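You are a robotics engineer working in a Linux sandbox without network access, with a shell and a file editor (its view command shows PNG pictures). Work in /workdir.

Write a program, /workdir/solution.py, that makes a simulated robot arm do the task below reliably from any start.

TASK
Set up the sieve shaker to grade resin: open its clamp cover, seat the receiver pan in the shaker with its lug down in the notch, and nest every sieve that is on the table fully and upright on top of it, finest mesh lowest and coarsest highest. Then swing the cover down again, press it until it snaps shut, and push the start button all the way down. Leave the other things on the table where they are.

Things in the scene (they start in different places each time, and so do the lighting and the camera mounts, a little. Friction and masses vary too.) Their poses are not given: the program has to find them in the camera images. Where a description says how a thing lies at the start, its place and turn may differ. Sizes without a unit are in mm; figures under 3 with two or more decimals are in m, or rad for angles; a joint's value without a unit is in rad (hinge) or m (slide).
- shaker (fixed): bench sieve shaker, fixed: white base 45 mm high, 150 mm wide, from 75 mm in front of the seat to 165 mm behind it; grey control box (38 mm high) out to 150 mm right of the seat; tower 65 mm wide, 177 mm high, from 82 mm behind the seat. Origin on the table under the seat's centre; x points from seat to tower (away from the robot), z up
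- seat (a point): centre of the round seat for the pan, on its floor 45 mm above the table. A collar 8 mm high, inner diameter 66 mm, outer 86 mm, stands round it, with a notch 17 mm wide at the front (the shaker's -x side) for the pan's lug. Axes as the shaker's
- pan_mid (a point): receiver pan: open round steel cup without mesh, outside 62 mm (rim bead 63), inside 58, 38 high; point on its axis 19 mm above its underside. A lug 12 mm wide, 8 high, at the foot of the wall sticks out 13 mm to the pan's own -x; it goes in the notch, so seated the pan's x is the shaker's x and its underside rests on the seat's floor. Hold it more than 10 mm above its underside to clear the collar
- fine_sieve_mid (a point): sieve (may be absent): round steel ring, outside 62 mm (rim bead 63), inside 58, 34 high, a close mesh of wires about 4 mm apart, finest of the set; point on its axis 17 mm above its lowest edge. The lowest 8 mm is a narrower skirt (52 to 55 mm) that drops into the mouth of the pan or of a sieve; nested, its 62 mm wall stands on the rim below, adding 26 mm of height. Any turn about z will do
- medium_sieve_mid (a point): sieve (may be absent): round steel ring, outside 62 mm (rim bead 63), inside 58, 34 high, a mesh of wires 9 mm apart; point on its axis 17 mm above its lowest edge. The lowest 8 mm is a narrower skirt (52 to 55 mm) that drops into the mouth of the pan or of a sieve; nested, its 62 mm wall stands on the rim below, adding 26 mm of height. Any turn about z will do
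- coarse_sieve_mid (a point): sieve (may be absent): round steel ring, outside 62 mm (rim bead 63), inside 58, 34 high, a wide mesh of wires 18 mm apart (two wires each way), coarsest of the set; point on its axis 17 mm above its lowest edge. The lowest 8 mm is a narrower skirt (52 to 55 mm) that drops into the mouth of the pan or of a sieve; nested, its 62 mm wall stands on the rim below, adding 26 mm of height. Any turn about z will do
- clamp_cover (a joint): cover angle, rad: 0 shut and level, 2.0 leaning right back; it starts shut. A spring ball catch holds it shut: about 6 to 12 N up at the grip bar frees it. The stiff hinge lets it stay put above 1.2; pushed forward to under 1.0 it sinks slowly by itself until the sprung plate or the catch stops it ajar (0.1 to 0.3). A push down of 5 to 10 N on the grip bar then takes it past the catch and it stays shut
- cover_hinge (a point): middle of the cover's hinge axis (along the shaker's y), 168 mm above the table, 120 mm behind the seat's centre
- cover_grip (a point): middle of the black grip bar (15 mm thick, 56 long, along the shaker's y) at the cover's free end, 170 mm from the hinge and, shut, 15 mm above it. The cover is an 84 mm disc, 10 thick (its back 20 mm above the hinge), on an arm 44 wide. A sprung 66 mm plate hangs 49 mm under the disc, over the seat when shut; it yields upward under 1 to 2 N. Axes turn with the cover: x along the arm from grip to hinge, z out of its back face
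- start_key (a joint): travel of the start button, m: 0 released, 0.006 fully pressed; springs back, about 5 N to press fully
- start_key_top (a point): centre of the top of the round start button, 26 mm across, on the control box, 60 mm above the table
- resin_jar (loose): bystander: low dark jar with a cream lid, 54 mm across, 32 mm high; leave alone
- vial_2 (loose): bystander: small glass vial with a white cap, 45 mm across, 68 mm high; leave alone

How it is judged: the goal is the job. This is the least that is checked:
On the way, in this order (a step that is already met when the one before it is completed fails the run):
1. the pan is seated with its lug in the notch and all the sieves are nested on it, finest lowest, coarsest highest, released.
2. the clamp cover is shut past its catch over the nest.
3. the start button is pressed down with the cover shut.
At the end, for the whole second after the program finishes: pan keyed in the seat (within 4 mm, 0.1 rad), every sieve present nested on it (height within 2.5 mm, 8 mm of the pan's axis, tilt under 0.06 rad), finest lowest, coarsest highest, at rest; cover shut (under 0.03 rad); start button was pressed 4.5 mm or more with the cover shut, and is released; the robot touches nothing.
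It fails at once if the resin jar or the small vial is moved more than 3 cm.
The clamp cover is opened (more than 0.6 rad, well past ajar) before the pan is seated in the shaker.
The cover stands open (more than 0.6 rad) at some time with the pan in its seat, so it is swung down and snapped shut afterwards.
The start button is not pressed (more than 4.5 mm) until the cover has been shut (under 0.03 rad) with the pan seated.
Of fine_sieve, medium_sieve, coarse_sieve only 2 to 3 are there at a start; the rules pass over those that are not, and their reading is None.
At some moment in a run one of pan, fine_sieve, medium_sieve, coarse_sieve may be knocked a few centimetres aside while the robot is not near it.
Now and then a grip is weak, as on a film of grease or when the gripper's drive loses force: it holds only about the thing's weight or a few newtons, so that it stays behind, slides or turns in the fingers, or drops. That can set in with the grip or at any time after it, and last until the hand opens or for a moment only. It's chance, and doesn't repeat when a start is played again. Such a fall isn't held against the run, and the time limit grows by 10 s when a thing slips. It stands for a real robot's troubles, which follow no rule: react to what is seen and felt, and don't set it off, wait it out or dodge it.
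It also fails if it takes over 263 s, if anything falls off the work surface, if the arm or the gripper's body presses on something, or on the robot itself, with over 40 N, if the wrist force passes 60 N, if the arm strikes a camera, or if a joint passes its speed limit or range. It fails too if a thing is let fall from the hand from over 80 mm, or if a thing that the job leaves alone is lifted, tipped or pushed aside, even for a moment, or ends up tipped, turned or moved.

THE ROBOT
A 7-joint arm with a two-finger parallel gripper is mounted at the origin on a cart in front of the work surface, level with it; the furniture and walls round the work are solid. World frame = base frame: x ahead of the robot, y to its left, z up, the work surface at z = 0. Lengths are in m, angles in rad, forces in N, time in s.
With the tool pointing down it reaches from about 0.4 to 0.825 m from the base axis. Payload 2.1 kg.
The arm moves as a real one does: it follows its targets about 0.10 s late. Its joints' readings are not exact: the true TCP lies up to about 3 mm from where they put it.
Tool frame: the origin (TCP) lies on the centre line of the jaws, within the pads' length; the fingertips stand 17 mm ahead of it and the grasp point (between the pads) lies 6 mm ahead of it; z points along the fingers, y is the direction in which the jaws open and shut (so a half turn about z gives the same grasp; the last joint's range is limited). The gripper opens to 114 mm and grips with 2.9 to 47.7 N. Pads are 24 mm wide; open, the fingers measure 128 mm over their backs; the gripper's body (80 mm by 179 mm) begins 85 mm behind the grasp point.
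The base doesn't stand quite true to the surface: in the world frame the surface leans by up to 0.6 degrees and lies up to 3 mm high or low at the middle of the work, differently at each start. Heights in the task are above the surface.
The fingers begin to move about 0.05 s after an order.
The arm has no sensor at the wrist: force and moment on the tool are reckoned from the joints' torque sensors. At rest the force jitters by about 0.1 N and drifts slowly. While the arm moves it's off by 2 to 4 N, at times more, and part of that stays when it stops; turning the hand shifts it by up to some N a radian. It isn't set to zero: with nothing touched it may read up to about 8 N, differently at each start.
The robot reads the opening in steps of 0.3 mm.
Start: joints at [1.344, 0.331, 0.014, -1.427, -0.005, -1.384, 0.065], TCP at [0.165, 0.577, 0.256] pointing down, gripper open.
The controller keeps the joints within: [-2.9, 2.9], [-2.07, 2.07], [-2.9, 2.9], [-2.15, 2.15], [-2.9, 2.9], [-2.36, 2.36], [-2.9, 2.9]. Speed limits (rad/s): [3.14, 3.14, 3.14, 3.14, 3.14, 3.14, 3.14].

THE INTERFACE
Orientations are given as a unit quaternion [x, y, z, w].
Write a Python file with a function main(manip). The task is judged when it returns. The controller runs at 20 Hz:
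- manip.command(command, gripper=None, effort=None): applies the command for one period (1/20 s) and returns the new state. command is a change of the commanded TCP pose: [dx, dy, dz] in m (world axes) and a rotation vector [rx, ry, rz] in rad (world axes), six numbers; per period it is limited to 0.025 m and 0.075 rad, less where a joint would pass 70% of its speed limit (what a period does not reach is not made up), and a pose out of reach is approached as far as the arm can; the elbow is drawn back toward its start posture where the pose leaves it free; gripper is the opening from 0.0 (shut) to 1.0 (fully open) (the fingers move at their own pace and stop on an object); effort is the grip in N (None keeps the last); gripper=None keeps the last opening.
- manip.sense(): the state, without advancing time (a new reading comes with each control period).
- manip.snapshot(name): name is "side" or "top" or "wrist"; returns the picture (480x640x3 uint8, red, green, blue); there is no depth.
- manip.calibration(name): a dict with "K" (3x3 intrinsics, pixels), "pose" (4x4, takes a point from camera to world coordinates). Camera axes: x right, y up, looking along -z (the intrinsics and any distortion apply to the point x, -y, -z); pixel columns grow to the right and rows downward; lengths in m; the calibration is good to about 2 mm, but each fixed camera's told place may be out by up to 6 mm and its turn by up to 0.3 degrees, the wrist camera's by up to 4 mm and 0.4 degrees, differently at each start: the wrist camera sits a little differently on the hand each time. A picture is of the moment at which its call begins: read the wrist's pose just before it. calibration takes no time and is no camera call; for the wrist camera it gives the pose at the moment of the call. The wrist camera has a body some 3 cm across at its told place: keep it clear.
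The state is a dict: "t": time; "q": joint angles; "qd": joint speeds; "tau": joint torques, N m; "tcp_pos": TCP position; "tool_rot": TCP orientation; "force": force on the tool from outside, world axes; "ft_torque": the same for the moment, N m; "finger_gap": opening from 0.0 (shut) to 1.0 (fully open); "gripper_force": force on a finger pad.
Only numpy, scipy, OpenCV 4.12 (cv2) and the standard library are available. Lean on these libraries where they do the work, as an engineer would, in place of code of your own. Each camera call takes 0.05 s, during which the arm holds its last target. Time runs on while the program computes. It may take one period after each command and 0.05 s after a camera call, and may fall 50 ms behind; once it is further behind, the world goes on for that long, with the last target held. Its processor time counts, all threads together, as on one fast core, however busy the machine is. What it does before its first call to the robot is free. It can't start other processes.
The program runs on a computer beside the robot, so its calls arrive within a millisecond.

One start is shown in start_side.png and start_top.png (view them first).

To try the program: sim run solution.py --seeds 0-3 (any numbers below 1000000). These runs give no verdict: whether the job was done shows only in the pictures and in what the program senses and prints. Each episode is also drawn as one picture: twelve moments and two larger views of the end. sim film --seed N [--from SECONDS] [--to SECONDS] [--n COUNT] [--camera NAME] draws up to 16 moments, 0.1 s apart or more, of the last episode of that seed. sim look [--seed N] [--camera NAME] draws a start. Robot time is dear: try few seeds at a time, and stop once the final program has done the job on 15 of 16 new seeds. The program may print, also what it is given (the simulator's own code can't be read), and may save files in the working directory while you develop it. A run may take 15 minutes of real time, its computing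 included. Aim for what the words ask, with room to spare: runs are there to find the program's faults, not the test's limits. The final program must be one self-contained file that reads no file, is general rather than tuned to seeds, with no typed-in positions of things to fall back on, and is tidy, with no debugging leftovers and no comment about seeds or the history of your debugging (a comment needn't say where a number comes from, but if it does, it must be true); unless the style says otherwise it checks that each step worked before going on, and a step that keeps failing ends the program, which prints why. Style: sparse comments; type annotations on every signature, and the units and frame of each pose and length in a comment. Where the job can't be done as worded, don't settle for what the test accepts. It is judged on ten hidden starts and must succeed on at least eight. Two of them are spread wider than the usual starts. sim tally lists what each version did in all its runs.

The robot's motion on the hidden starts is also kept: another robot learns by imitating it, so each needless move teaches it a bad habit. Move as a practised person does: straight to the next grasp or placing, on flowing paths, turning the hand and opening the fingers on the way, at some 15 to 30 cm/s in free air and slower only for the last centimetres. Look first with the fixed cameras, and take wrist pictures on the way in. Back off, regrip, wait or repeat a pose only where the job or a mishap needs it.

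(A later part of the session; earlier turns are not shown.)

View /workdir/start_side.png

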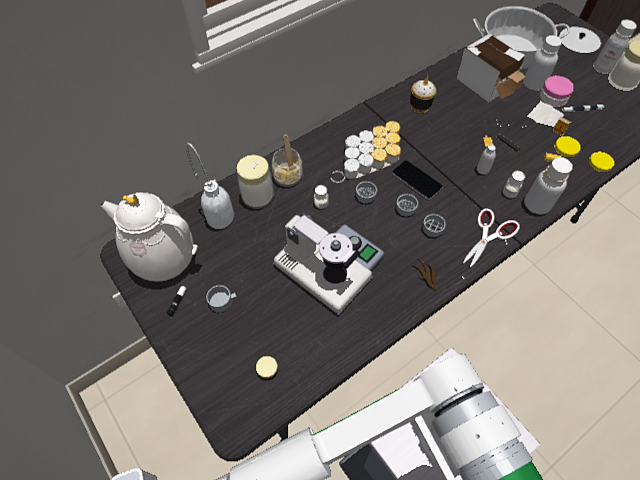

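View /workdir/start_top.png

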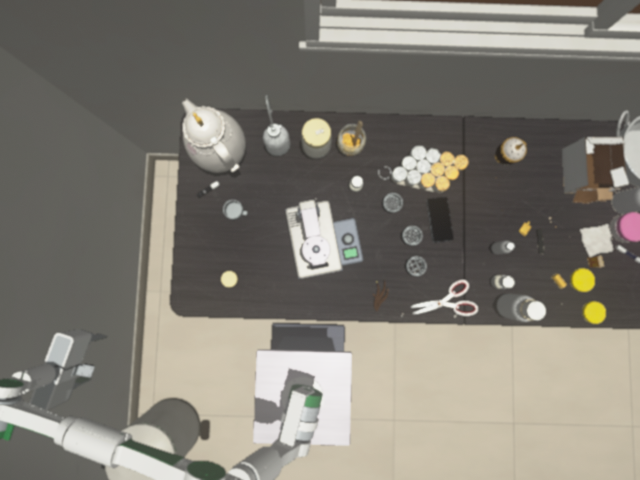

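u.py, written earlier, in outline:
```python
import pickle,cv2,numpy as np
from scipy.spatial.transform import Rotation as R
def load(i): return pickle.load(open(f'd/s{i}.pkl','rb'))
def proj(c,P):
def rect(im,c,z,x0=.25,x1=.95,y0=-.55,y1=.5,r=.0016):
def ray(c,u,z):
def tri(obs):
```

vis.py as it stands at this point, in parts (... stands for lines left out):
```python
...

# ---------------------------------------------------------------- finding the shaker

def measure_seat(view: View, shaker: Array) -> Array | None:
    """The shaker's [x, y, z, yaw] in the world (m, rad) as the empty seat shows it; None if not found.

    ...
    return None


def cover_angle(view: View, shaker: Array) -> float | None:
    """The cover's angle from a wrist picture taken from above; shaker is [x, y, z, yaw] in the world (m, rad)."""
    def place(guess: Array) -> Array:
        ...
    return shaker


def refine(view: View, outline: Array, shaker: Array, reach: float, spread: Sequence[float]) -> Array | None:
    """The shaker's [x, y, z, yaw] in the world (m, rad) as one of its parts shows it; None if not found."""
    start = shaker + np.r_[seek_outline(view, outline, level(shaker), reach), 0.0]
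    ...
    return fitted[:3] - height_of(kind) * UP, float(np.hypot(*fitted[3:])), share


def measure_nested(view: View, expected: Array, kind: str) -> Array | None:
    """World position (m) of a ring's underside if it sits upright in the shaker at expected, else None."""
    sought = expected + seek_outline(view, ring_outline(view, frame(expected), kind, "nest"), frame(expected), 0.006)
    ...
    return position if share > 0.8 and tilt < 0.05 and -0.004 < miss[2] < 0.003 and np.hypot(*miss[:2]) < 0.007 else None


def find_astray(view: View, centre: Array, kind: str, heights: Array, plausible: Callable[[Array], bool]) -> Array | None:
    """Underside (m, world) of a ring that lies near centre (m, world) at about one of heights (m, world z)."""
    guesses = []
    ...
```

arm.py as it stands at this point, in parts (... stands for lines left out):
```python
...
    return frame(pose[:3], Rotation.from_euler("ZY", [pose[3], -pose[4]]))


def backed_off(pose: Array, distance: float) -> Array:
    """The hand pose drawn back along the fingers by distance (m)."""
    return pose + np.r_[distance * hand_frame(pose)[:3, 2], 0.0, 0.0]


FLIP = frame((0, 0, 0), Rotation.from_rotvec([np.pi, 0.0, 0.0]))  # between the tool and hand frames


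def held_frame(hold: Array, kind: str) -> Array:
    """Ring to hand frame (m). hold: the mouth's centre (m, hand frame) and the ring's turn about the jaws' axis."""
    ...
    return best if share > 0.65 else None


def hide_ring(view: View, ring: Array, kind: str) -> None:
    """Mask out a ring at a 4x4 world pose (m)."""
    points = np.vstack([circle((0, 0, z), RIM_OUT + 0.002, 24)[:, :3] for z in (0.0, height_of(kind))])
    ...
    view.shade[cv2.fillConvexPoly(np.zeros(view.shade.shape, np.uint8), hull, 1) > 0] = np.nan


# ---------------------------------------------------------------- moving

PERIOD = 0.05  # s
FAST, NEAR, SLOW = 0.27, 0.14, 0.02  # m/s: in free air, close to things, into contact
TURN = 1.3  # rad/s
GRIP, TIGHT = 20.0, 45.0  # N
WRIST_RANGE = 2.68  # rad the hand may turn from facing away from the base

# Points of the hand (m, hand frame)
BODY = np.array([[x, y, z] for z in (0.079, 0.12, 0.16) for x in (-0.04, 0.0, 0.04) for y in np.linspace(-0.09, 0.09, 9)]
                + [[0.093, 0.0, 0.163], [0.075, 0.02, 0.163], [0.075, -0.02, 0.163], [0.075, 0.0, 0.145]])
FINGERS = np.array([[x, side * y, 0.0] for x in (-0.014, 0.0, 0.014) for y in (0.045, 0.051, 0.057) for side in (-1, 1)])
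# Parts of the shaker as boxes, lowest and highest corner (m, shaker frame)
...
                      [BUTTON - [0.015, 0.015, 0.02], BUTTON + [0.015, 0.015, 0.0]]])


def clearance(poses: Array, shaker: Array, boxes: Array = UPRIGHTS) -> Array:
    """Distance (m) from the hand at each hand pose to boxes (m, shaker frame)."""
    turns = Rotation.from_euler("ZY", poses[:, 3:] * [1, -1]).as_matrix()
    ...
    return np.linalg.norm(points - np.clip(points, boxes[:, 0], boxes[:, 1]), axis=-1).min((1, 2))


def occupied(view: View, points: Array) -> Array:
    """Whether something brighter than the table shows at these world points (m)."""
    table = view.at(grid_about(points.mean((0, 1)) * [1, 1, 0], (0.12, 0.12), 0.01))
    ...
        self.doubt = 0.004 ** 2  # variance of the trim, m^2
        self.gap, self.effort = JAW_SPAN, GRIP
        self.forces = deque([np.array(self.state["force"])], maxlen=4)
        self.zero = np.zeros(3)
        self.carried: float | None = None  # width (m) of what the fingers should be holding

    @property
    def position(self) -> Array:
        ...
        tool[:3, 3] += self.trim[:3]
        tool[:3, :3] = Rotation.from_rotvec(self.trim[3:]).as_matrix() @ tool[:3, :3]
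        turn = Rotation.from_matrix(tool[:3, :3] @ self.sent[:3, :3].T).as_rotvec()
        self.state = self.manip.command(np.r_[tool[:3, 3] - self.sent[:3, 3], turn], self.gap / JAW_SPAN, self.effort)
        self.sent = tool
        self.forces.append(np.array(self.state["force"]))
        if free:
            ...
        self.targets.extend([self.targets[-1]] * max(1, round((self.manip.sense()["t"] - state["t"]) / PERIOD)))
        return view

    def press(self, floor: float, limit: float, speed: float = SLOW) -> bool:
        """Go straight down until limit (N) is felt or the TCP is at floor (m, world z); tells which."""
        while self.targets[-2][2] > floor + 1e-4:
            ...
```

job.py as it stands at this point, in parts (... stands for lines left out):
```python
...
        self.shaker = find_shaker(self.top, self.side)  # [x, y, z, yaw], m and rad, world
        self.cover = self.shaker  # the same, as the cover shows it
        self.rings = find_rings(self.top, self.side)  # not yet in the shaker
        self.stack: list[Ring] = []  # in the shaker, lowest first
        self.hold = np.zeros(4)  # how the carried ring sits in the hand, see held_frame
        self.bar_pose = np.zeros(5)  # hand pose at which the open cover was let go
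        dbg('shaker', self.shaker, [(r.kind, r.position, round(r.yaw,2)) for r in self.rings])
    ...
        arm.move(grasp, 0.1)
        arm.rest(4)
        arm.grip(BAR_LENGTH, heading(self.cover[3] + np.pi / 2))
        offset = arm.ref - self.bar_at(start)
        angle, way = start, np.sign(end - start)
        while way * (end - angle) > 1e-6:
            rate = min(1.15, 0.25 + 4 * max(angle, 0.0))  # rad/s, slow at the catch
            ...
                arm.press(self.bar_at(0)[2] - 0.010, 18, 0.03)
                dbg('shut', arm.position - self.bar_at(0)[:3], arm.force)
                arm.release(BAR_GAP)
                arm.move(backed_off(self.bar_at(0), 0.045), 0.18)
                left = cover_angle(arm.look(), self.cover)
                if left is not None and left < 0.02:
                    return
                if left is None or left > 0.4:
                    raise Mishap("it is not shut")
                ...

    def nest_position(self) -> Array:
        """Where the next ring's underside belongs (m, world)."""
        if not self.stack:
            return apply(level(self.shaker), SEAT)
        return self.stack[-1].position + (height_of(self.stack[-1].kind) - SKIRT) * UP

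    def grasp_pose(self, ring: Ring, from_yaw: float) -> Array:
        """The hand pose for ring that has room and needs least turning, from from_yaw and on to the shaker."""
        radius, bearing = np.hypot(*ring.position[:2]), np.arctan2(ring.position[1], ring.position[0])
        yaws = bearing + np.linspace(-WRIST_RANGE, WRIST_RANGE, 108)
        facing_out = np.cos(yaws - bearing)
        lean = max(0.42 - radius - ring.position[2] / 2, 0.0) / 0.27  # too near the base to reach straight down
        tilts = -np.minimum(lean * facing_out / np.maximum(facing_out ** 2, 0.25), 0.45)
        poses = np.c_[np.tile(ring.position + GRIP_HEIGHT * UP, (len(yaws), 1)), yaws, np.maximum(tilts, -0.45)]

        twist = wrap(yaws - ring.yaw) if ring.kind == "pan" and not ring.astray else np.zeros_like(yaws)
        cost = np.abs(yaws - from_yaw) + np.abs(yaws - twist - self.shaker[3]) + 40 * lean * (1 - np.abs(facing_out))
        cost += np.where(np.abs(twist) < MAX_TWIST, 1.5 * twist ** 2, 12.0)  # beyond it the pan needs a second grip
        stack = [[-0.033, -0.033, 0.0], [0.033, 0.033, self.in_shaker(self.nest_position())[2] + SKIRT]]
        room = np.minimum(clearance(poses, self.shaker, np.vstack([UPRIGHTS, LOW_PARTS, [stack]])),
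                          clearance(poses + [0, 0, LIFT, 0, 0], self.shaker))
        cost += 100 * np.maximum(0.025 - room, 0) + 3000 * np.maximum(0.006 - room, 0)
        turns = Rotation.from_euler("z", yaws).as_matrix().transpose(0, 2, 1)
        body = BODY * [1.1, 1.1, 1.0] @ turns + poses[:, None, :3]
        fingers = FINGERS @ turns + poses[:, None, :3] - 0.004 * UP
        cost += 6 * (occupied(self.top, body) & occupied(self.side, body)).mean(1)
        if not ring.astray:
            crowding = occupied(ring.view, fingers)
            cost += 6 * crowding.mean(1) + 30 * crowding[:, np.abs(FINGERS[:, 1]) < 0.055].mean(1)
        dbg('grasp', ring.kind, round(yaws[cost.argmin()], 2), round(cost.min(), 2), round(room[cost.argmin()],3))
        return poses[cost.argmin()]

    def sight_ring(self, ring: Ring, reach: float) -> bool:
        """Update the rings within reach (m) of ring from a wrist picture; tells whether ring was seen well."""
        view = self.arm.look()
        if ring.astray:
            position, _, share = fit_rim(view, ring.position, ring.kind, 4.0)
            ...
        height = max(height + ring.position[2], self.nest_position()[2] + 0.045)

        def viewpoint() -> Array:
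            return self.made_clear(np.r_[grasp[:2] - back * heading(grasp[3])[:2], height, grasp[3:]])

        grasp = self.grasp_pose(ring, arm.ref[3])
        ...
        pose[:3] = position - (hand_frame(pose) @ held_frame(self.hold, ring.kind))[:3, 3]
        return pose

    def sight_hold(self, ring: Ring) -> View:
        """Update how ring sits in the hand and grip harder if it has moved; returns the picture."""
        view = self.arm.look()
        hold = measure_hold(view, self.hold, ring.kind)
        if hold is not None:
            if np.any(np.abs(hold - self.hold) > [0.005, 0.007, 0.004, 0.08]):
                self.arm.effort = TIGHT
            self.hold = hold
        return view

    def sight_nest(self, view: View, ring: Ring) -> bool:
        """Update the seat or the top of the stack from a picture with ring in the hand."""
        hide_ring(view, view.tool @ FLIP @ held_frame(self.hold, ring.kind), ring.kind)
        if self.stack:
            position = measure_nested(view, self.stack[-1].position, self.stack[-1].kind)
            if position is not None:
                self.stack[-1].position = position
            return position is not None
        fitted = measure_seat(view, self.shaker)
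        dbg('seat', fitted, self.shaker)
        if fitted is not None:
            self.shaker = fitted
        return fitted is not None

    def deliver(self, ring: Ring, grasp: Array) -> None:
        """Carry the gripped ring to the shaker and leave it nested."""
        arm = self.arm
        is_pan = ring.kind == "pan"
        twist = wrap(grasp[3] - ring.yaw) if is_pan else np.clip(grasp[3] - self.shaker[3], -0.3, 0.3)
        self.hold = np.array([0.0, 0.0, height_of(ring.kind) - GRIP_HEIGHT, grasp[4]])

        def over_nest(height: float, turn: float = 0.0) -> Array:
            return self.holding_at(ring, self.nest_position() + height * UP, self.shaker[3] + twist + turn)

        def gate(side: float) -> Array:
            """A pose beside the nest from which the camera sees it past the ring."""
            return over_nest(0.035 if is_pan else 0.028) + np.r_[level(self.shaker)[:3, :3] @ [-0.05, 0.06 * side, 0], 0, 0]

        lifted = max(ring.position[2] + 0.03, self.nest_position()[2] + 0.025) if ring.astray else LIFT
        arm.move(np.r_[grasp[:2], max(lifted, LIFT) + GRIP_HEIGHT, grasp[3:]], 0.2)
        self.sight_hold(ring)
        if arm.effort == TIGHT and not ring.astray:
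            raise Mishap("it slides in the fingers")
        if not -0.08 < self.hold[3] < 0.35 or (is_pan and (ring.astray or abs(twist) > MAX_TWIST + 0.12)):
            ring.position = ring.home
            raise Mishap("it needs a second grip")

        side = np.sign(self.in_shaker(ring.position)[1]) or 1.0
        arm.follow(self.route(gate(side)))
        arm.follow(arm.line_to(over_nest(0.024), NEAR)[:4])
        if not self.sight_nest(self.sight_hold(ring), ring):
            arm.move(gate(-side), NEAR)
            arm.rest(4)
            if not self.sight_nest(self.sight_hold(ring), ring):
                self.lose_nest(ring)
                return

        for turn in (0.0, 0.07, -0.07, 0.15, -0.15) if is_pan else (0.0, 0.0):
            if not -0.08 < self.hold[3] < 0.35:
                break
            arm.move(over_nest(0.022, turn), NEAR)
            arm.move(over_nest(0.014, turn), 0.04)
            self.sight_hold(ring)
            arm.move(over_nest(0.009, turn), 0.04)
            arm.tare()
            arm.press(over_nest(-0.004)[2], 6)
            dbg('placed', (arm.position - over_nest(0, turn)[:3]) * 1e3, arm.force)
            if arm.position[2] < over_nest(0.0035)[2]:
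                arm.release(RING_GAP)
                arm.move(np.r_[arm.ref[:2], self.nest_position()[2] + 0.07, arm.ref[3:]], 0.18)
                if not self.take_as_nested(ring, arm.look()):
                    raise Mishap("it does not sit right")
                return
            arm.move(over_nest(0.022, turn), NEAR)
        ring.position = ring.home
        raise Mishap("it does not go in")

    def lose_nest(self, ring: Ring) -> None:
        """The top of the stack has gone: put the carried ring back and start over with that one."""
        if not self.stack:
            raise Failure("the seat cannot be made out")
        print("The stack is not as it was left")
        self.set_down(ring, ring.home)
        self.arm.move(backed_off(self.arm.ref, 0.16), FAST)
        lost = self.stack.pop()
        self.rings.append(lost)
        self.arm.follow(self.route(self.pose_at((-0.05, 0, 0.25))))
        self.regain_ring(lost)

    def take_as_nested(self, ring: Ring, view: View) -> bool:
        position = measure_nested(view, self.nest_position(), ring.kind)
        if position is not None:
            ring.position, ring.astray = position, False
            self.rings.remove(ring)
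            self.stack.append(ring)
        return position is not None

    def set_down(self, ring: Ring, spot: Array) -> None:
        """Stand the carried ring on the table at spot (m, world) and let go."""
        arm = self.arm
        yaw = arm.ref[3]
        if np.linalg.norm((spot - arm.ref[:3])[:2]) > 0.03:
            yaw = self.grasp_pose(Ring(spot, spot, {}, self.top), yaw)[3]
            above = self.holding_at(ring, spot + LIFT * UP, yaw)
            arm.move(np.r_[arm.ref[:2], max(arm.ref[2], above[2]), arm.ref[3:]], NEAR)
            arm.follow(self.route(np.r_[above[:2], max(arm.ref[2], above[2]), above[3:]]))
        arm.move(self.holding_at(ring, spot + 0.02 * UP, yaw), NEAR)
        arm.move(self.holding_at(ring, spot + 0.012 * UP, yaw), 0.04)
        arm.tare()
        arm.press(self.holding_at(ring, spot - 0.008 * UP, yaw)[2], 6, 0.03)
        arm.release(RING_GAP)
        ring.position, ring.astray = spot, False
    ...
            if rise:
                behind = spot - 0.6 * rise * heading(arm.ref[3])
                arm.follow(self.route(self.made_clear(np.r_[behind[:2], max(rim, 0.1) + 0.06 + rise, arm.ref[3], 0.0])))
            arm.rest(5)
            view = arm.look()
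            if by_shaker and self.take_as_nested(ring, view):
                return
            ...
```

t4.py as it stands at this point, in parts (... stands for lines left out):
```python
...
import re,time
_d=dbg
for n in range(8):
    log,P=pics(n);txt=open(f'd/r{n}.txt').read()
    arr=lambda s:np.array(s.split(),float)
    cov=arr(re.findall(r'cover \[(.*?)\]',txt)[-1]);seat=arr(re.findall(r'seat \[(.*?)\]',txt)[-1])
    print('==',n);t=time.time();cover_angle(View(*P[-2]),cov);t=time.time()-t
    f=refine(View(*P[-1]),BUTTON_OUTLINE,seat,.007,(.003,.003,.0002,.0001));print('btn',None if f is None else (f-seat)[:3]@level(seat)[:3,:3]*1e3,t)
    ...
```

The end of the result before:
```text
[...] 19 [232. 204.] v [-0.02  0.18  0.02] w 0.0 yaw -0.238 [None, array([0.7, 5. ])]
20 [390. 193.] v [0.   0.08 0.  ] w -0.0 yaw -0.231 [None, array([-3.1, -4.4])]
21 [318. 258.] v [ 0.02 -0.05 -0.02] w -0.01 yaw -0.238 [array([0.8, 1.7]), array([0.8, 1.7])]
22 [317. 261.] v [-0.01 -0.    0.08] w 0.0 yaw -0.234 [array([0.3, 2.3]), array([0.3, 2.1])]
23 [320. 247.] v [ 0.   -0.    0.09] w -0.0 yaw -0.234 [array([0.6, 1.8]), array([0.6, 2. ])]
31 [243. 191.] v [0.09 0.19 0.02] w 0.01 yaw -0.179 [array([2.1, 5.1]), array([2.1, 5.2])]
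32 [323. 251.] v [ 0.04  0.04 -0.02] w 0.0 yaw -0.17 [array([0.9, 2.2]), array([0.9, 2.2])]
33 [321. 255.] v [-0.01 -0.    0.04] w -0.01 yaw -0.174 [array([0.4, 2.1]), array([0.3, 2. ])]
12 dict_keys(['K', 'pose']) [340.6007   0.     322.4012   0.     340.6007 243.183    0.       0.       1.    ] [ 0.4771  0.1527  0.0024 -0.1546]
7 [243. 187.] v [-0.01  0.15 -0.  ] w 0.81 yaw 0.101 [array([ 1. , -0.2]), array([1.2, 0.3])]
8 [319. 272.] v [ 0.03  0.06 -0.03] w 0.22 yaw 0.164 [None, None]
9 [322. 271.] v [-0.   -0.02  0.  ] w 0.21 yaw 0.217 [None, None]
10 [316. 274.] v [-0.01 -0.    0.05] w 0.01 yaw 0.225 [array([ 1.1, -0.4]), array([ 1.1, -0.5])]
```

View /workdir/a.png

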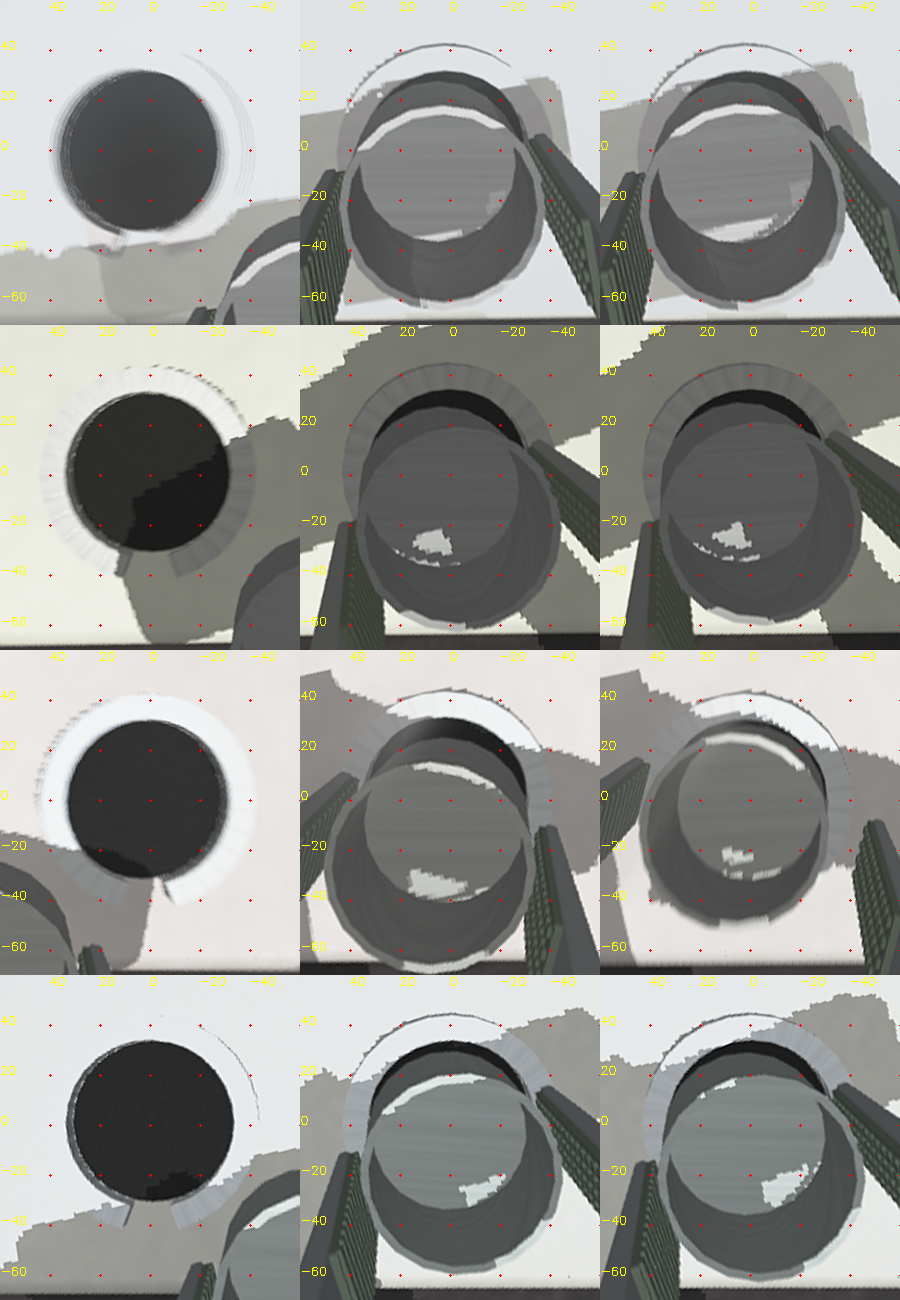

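```bash
cd /workdir; python3 - <<'E'
def rep(a,b):
    global s
    assert s.count(a)==1,(s.count(a),a)
    s=s.replace(a,b)
def cut(a,b,new=''):
    global s
    i=s.index(a);j=s.index(b,i);s=s[:i]+new+s[j:]
s=open('vis.py').read()
cut("def measure_seat","def cover_angle")
rep('''def refine(''','''class Clutter:
    """Tall things on the table other than the shaker: what both fixed cameras show brighter than the table."""

    STEP = 0.015  # m

    def __init__(self, top: View, side: View, shaker: Array) -> None:
        floor = grid_about((0.63, 0.0, 0.0), (0.33, 0.63), self.STEP)
        cells = floor[:, :, None] + np.arange(24)[:, None] * self.STEP * UP
        self.corner = cells[0, 0, 0]  # m, world
        bright = occupied(top, cells) & occupied(side, cells)
        patches = ndimage.label(~occupied(top, floor))[0]
        table = patches == np.bincount(patches[patches > 0]).argmax()
        span = np.flatnonzero(table.mean(0) > 0.25)
        x, y, _ = np.moveaxis(apply(np.linalg.inv(level(shaker)), floor), -1, 0)
        bright[(-0.11 < x) & (x < 0.21) & (-0.17 < y) & (y < 0.11)] = False
        bright[:, :span[0] + 1] = bright[:, span[-1]:] = False
        solid = np.logical_and.accumulate(bright[..., 2:], axis=2)
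        self.field = ndimage.distance_transform_edt(~np.dstack([solid[..., :2], solid])) * self.STEP

    def distance(self, points: Array) -> Array:
        """m from world points (m) to the nearest tall thing."""
        cells = np.moveaxis((points - self.corner) / self.STEP, -1, 0)
        return ndimage.map_coordinates(self.field, cells, order=1, mode="nearest")


def occupied(view: View, points: Array) -> Array:
    """Whether something brighter than the table shows at these world points (m)."""
    table = view.at(grid_about(points.reshape(-1, 3).mean(0) * [1, 1, 0], (0.15, 0.3), 0.015))
    table = table[np.isfinite(table)]
    return np.nan_to_num(view.at(points) - (np.percentile(table, 30) if table.size else np.nan)) > 0.35


def refine(''')
cut("def measure_nested","def find_astray",'''def measure_rim(view: View, expected: Array, kind: str) -> tuple[Array, float, float]:
    """fit_rim for a ring within some millimetres of expected (m, world)."""
    sought = expected + seek_outline(view, ring_outline(view, frame(expected), kind, "nest"), frame(expected), 0.006)
    fit = max((fit_rim(view, start, kind, 1.0) for start in (expected, sought)), key=lambda fit: fit[2])
    dbg('   rim', (fit[0] - expected) * 1e3, round(fit[1], 3), round(fit[2], 2))
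    return fit


''')
open('vis.py','w').write(s)

s=open('arm.py').read()
cut("def occupied","def timed")
cut("def hide_ring","# ---------------------------------------------------------------- moving",'''def ring_cover(view: View, hold: Array, kind: str) -> Array:
    """The pixels that the carried ring hides."""
    points = np.vstack([circle((0, 0, z), RIM_OUT + 0.001, 24)[:, :3] for z in (0.0, height_of(kind))])
    hull = cv2.convexHull(view.project(apply(view.tool @ FLIP @ held_frame(hold, kind), points)).round().astype(np.int32))
    return cv2.fillConvexPoly(np.zeros(view.shade.shape, np.uint8), hull, 1) > 0


def measure_seat(view: View, shaker: Array, hold: Array) -> Array | None:
    """The shaker's [x, y, z, yaw] in the world (m, rad) from the arc of the collar that shows past the carried pan."""
    hidden = np.where(ring_cover(view, hold, "pan"), np.nan, view.shade)
    arc = circle(SEAT + 0.008 * UP, 0.033, 120, True)[np.r_[0:30, 91:120]]
    for windows in ((7, 4), (3, 2)):
        seen = arc[np.isfinite(view.at(apply(level(shaker), arc[:, :3]), hidden))]
        if len(seen) < 12:
            return None
        shaker, share = fit_outline(view.unmasked, seen, level, shaker, (0.003, 0.003, 0.00005, 0.0001), windows)
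        dbg('   seatarc', len(seen), shaker, share)
    return shaker if share > 0.7 else None


''')
rep("BODY = np.array([[x, y, z] for z in (0.079, 0.12, 0.16) for x in (-0.04, 0.0, 0.04) for y in np.linspace(-0.09, 0.09, 9)]",
"BODY = np.array([[x, y, z] for z in (0.079, 0.12, 0.16) for x in (-0.04, 0.0, 0.04)\n                 for y in np.linspace(-0.09, 0.09, 7 if x else 2)]")
cut("def clearance","def timed",'''def hand_points(poses: Array, points: Array) -> Array:
    """World positions (m) of points of the hand (m, hand frame) at each hand pose."""
    return points @ Rotation.from_euler("ZY", poses[:, 3:] * [1, -1]).as_matrix().transpose(0, 2, 1) + poses[:, None, :3]


def clearance(poses: Array, shaker: Array, boxes: Array = UPRIGHTS) -> Array:
    """Distance (m) from the hand at each hand pose to boxes (m, shaker frame)."""
    points = hand_points(poses, np.vstack([BODY, FINGERS[np.abs(FINGERS[:, 1]) == 0.051] - TIP * UP]))
    points = apply(np.linalg.inv(level(shaker)), points)[:, :, None]
    return np.linalg.norm(points - np.clip(points, boxes[:, 0], boxes[:, 1]), axis=-1).min((1, 2))


''')
cut("def backed_off","FLIP =",'''def backed_off(pose: Array, distance: float) -> Array:
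    """Hand poses drawn back along the fingers by distance (m)."""
    yaw, tilt = pose[..., 3], pose[..., 4]
    back = [-np.sin(tilt) * np.cos(yaw), -np.sin(tilt) * np.sin(yaw), np.cos(tilt), 0 * yaw, 0 * yaw]
    return pose + distance * np.stack(back, -1)


''')
rep('''        self.state = self.manip.command(np.r_[tool[:3, 3] - self.sent[:3, 3], turn], self.gap / JAW_SPAN, self.effort)
''','''        before, since = self.position, self.state["t"]
        self.state = self.manip.command(np.r_[tool[:3, 3] - self.sent[:3, 3], turn], self.gap / JAW_SPAN, self.effort)
        self.velocity = (self.position - before) / max(self.state["t"] - since, PERIOD)
''')
rep('''        self.zero = np.zeros(3)
''','''        self.zero = np.zeros(3)
        self.velocity = np.zeros(3)  # of the TCP, m/s, world
''')
cut("    def look(","    def press(",'''    def settle(self, tolerance: float) -> None:
        """Wait, briefly at most, until the hand has come to the reference within tolerance (m) sideways."""
        for _ in range(12):
            yaw = np.arctan2(*Rotation.from_quat(self.state["tool_rot"]).as_matrix()[1::-1, 0])
            miss = np.r_[(self.position - self.ref[:3])[:2], 0.04 * wrap(yaw - self.ref[3])]
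            if np.linalg.norm(miss) < tolerance and np.linalg.norm(self.velocity[:2]) < 10 * tolerance:
                return
            self.step(self.ref)

    def look(self, camera: str = "wrist") -> View:
        state, calibration = self.manip.sense(), self.manip.calibration(camera)
        image = self.manip.snapshot(camera)
        self.targets.extend([self.targets[-1]] * max(1, round((self.manip.sense()["t"] - state["t"]) / PERIOD)))
        if camera != "wrist":
            return View(image, calibration)
        behind = frame(-BLUR_LAG * self.velocity)
        return View(image, {**calibration, "pose": behind @ calibration["pose"]},
                    {**state, "tcp_pos": apply(behind, state["tcp_pos"])})

''')
rep("TURN = 1.3","BLUR_LAG = 0.008  # s by which motion blur makes a wrist picture trail the hand\nTURN = 1.3")
open('arm.py','w').write(s)

s=open('job.py').read()
rep('''        self.stack: list''','''        self.clutter = Clutter(self.top, self.side, self.shaker)
        self.stack: list''')
rep('''        self.hold = np.zeros(4)''','''        self.nest_yaw: float | None = None  # hand yaw at which the stack's top was measured; camera errors cancel there
        self.hold = np.zeros(4)''')
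rep('''        offset = arm.ref - self.bar_at(start)
''','''        if start == 0.0 and end > start:
            self.sight_cover(0.004)  # the hand is still, so this picture is the sharpest
        offset = arm.ref - self.bar_at(start)
''')
rep('''                arm.move(backed_off(self.bar_at(0), 0.045), 0.18)
                left = cover_angle(arm.look(), self.cover)
                if left''','''                left = cover_angle(arm.look(), self.cover)
                arm.move(backed_off(self.bar_at(0), 0.045), 0.18)
                if left''')
cut("    def grasp_pose","    def sight_ring",'''    def grasp_pose(self, ring: Ring, from_yaw: float) -> Array:
        """The hand pose for ring that has room and needs least turning, from from_yaw and on to the shaker."""
        radius, bearing = np.hypot(*ring.position[:2]), np.arctan2(ring.position[1], ring.position[0])
        yaws = np.tile(bearing + np.linspace(-WRIST_RANGE, WRIST_RANGE, 72), 2)
        dodge = np.repeat([0.0, 0.3], 72)  # a lean that takes the hand's body back from something tall
        facing_out = np.cos(yaws - bearing)
        lean = max(0.42 - radius - ring.position[2] / 2, 0.0) / 0.27  # too near the base to reach straight down
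        tilts = np.clip(-lean * facing_out / np.maximum(facing_out ** 2, 0.25), -0.45, 0.45) if lean else dodge
        poses = np.c_[np.tile(ring.position + GRIP_HEIGHT * UP, (len(yaws), 1)), yaws, tilts]

        twist = wrap(yaws - ring.yaw) if ring.kind == "pan" and not ring.astray else np.zeros_like(yaws)
        to_yaw = self.shaker[3] + twist if self.nest_yaw is None else self.nest_yaw
        cost = np.abs(yaws - from_yaw) + np.abs(yaws - to_yaw) + 8 * dodge + 40 * lean * (1 - np.abs(facing_out))
        cost += np.where(np.abs(twist) < MAX_TWIST, 3 * twist ** 2, 14.0)  # beyond it the pan needs a second grip

        stack = [[-0.033, -0.033, 0.0], [0.033, 0.033, self.in_shaker(self.nest_position())[2] + SKIRT]]
        raised = backed_off(poses, LIFT)
        room = np.minimum(clearance(poses, self.shaker, np.vstack([UPRIGHTS, LOW_PARTS, [stack]])),
                          clearance(raised, self.shaker))
        cost += 100 * np.maximum(0.025 - room, 0) + 3000 * np.maximum(0.006 - room, 0)
        gaps = self.clutter.distance(np.hstack([hand_points(poses, BODY), hand_points(raised, BODY)]))
        cost += 250 * np.maximum(0.03 - gaps.min(1), 0) + 1.0 * (gaps < 0.008).sum(1)
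        if not ring.astray:
            crowding = occupied(ring.view, hand_points(poses * [1, 1, 1, 1, 0], FINGERS - 0.004 * UP))
            cost += 6 * crowding.mean(1) + 30 * crowding[:, np.abs(FINGERS[:, 1]) < 0.055].mean(1)
        dbg('grasp', ring.kind, poses[cost.argmin()], round(cost.min(), 2), round(room[cost.argmin()],3), round(gaps.min(1)[cost.argmin()],3))
        return poses[cost.argmin()]

''')
rep("return self.made_clear(np.r_[grasp[:2] - back * heading(grasp[3])[:2], height, grasp[3:]])","return self.made_clear(backed_off(grasp, height - grasp[2]) - np.r_[back * heading(grasp[3]), 0, 0])")
cut("    def sight_hold","    def lose_nest",'''    def sight_hold(self, ring: Ring) -> View:
        """Update how ring sits in the hand and grip harder if it has moved; returns the picture."""
        view = self.arm.look()
        hold = measure_hold(view, self.hold, ring.kind)
        if hold is not None:
            if np.any(np.abs(hold - self.hold) > [0.007, 0.008, 0.007, 0.1]):
                self.arm.effort = TIGHT
            self.hold = hold
        return view

    def sight_stack(self, ring: Ring) -> Array | None:
        """Where a picture past the carried ring shows the stack's top ring (m, world); None if it is not there."""
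        view = self.sight_hold(ring)
        view.shade[ring_cover(view, self.hold, ring.kind)] = np.nan
        position, _, share = measure_rim(view, self.stack[-1].position, self.stack[-1].kind)
        return position if share > 0.55 and np.abs(position - self.stack[-1].position).max() < 0.009 else None

    def deliver(self, ring: Ring, grasp: Array) -> None:
        """Carry the gripped ring to the shaker and leave it nested."""
        arm = self.arm
        self.hold = np.array([0.0, 0.0, height_of(ring.kind) - GRIP_HEIGHT, grasp[4]])
        lift = max(self.nest_position()[2] + 0.025 - ring.position[2], 0.04) if ring.astray else LIFT
        arm.move(backed_off(grasp, lift / np.cos(grasp[4])), 0.2)
        self.sight_hold(ring)
        if arm.effort == TIGHT and not ring.astray:
            raise Mishap("it slides in the fingers")
        twist = wrap(grasp[3] - ring.yaw)
        if not self.hold_will_do() or (ring.kind == "pan" and (ring.astray or abs(twist) > MAX_TWIST + 0.12)):
            ring.position = ring.home
            raise Mishap("it needs a second grip")
        if ring.kind == "pan":
            self.seat_pan(ring, self.shaker[3] + twist)
        else:
            self.nest_sieve(ring)

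    def hold_will_do(self) -> bool:
        """Whether the hand can hold the carried ring upright in the shaker without leaning into the cover."""
        return -0.08 < self.hold[3] < 0.38

    def over_nest(self, ring: Ring, yaw: float, offset: Sequence[float]) -> Array:
        """Hand pose that holds ring at offset (m, shaker frame) from its place in the shaker."""
        return self.holding_at(ring, self.nest_position() + level(self.shaker)[:3, :3] @ offset, yaw)

    def seat_pan(self, pan: Ring, yaw: float) -> None:
        arm = self.arm
        side = np.sign(self.in_shaker(pan.position)[1])
        arm.follow(self.route(self.over_nest(pan, yaw, (-0.02, 0.05 * side, 0.035))))
        for turn in (0.0, 0.06, -0.06, 0.13, -0.13):
            arm.move(self.over_nest(pan, yaw + turn, (-0.006, 0, 0.022)), NEAR)
            arm.settle(0.003)
            fitted = measure_seat(self.sight_hold(pan), self.shaker, self.hold)
            if fitted is not None:
                self.shaker = fitted
            if not self.hold_will_do():
                break
            if self.insert(pan, yaw + turn):
                return
        pan.position = pan.home
        raise Mishap("it does not go into the seat")

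    def nest_sieve(self, sieve: Ring) -> None:
        arm = self.arm
        side = np.sign(self.in_shaker(sieve.position)[1]) or 1.0
        measured = self.nest_yaw is not None
        yaw = self.nest_yaw if measured else self.shaker[3]
        arm.follow(self.route(self.over_nest(sieve, yaw, (-0.03, 0.065 * side, 0.028))))
        if measured:
            arm.follow(arm.line_to(self.over_nest(sieve, yaw, (0, 0, 0.022)), NEAR)[:3])
            measured = self.sight_stack(sieve) is not None
        for _ in range(3):
            if not measured:
                arm.move(self.over_nest(sieve, yaw, (-0.06, 0.05 * side, 0.028)), NEAR)
                arm.settle(0.002)
                position = self.sight_stack(sieve)
                if position is None:
                    self.lose_nest(sieve)
                    return
                self.stack[-1].position = position
            arm.move(self.over_nest(sieve, yaw, (0, 0, 0.022)), NEAR)
            arm.move(self.over_nest(sieve, yaw, (0, 0, 0.016)), 0.04)
            self.sight_hold(sieve)
            if not self.hold_will_do():
                break
            if self.insert(sieve, yaw):
                return
            measured = False
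        sieve.position = sieve.home
        raise Mishap("it does not nest")

    def insert(self, ring: Ring, yaw: float) -> bool:
        """Lower ring into its place and let go. If it does not sit right, lift it out again and return False."""
        arm = self.arm
        seated = self.over_nest(ring, yaw, (0, 0, 0))
        arm.move(seated + [0, 0, 0.011, 0, 0], 0.04)
        arm.settle(0.0012)
        arm.tare()
        arm.press(seated[2] - 0.005, 6)
        dbg('placed', (arm.position - seated[:3]) * 1e3, arm.force)
        if arm.position[2] < seated[2] + 0.004:
            arm.release(RING_GAP)
            if self.take_as_nested(ring, arm.look().unmasked):
                self.nest_yaw = yaw
                arm.move(np.r_[arm.ref[:2], self.nest_position()[2] + 0.042, arm.ref[3:]], 0.18)
                return True
            print(f"{ring.kind.capitalize()}: it does not sit right")
            arm.grip(RING_WIDTH)
        arm.move(seated + [0, 0, 0.024, 0, 0], 0.1)
        return False

''')
rep('''        if not self.stack:
            raise Failure("the seat cannot be made out")
''','')
cut("    def take_as_nested","    def set_down",'''    def take_as_nested(self, ring: Ring, view: View) -> bool:
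        """Add ring to the stack if the picture shows it upright in its place."""
        position, tilt, share = measure_rim(view, self.nest_position(), ring.kind)
        miss = position - self.nest_position()
        if share < 0.8 or tilt > 0.035 or not -0.0045 < miss[2] < 0.0035 or np.hypot(*miss[:2]) > 0.008:
            return False
        ring.position, ring.astray, self.nest_yaw = position, False, None
        self.rings.remove(ring)
        self.stack.append(ring)
        return True

''')
rep('''            arm.rest(5)
            view = arm.look()''','''            arm.rest(arm.SMOOTH + 2)
            view = arm.look()''')
open('job.py','w').write(s)
E
cat > t7.py <<'E'
exec(open('off.py').read())
import re,time
from u import rect
dbg=lambda *a:None
arr=lambda s:np.array(s.split(),float)
for n in (1,2,3,4,5,6,7,8,12,13,14,15,16,17,18,19):
    log,P=pics(n);txt=open(f'd/r{n}.txt').read();cov=arr(re.findall(r'cover \[(.*?)\]',txt)[-1]);seat=arr(re.findall(r'seat \[(.*?)\]',txt)[0])
    v=View(*P[8]);h=measure_hold(v,np.array([0,0,.005,0]),'pan')
    print(n,((seat-cov)*1e3)[:2].round(1),[None if f is None else ((f-cov)*1e3)[:2].round(1) for f in [measure_seat(v,cov+d,h) for d in ([0,0,0,0],[.002,.002,0,0],[-.002,-.003,0,0],[.002,-.003,0,0])]])
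o=[]
for n in (12,5,1,19):
    log,P=pics(n);top,side=View(*P[0]),View(*P[1]);S=find_shaker(top,side);t=time.time();c=Clutter(top,side,S);print(time.time()-t)
    H=(c.field==0).sum(2)[::-1,::-1]*10
    o.append(np.hstack([cv2.resize(rect(*P[0][:2],.05,.3,.96,-.63,.63,.003),(595,315)),cv2.cvtColor(cv2.resize(H.astype('u1'),(595,315),interpolation=0),8)]))
cv2.imwrite('a.png',np.vstack(o)[...,::-1])
E
python3 t7.py | sed 's/array//g'
```

View /workdir/a.png

```text
1 [-1.5 -1.1] [([-1. , -0.9]), ([-1. , -0.9]), ([-1. , -0.9]), ([-1. , -0.9])]
2 [0.  2.5] [([0.2, 2. ]), ([0.2, 2. ]), ([0.2, 2. ]), ([0.2, 2. ])]
3 [1.2 0. ] [([1.8, 0.1]), ([1.8, 0.1]), None, ([1.8, 0.1])]
4 [ 0.  -0.1] [([-0.9, -0.9]), ([-0.9, -0.9]), ([-0.9, -0.9]), ([-0.9, -0.9])]
5 [0.3 1.1] [([0.6, 1.6]), ([0.6, 1.6]), ([0.6, 1.6]), ([0.6, 1.6])]
6 [-0.8 -0.1] [([-0.1, -0.1]), ([-0.1, -0.1]), ([-0.1, -0.1]), ([-0.1, -0.1])]
7 [0.2 0.9] [([0.8, 0.9]), ([0.8, 0.9]), ([0.8, 0.9]), ([0.8, 0.9])]
8 [-0.2  0.1] [([-0.6, -0.3]), ([-0.6, -0.3]), ([-0.6, -0.3]), ([-0.6, -0.3])]
12 [ 1.  -0.5] [([ 1. , -0.4]), ([ 1. , -0.4]), ([ 1. , -0.4]), ([ 1. , -0.4])]
13 [0.5 0. ] [([0.5, 0.2]), ([0.5, 0.2]), ([0.5, 0.2]), ([0.5, 0.2])]
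14 [ 0.1 -0.7] [([ 0.4, -0.4]), ([ 0.4, -0.4]), ([ 0.4, -0.4]), ([ 0.4, -0.4])]
15 [0.4 6.4] [([-0.9,  2.1]), ([-0.9,  2.1]), ([-0.9,  2.1]), ([-0.9,  2.1])]
16 [ 0.3 -1.6] [([ 0.6, -1.6]), ([ 0.6, -1.6]), None, ([ 0.6, -1.6])]
17 [0.6 1.1] [([0.9, 1.6]), ([0.9, 1.6]), ([0.9, 1.6]), ([0.9, 1.6])]
18 [0.9 1.8] [([1.4, 0.1]), ([1.4, 0.1]), ([1.4, 0.1]), ([1.4, 0.1])]
19 [-0.6  0.3] [([0.7, 1.9]), ([0.7, 1.9]), ([0.7, 1.9]), ([0.7, 1.9])]
0.028822898864746094
0.039916276931762695
0.04909205436706543
0.04927849769592285
```

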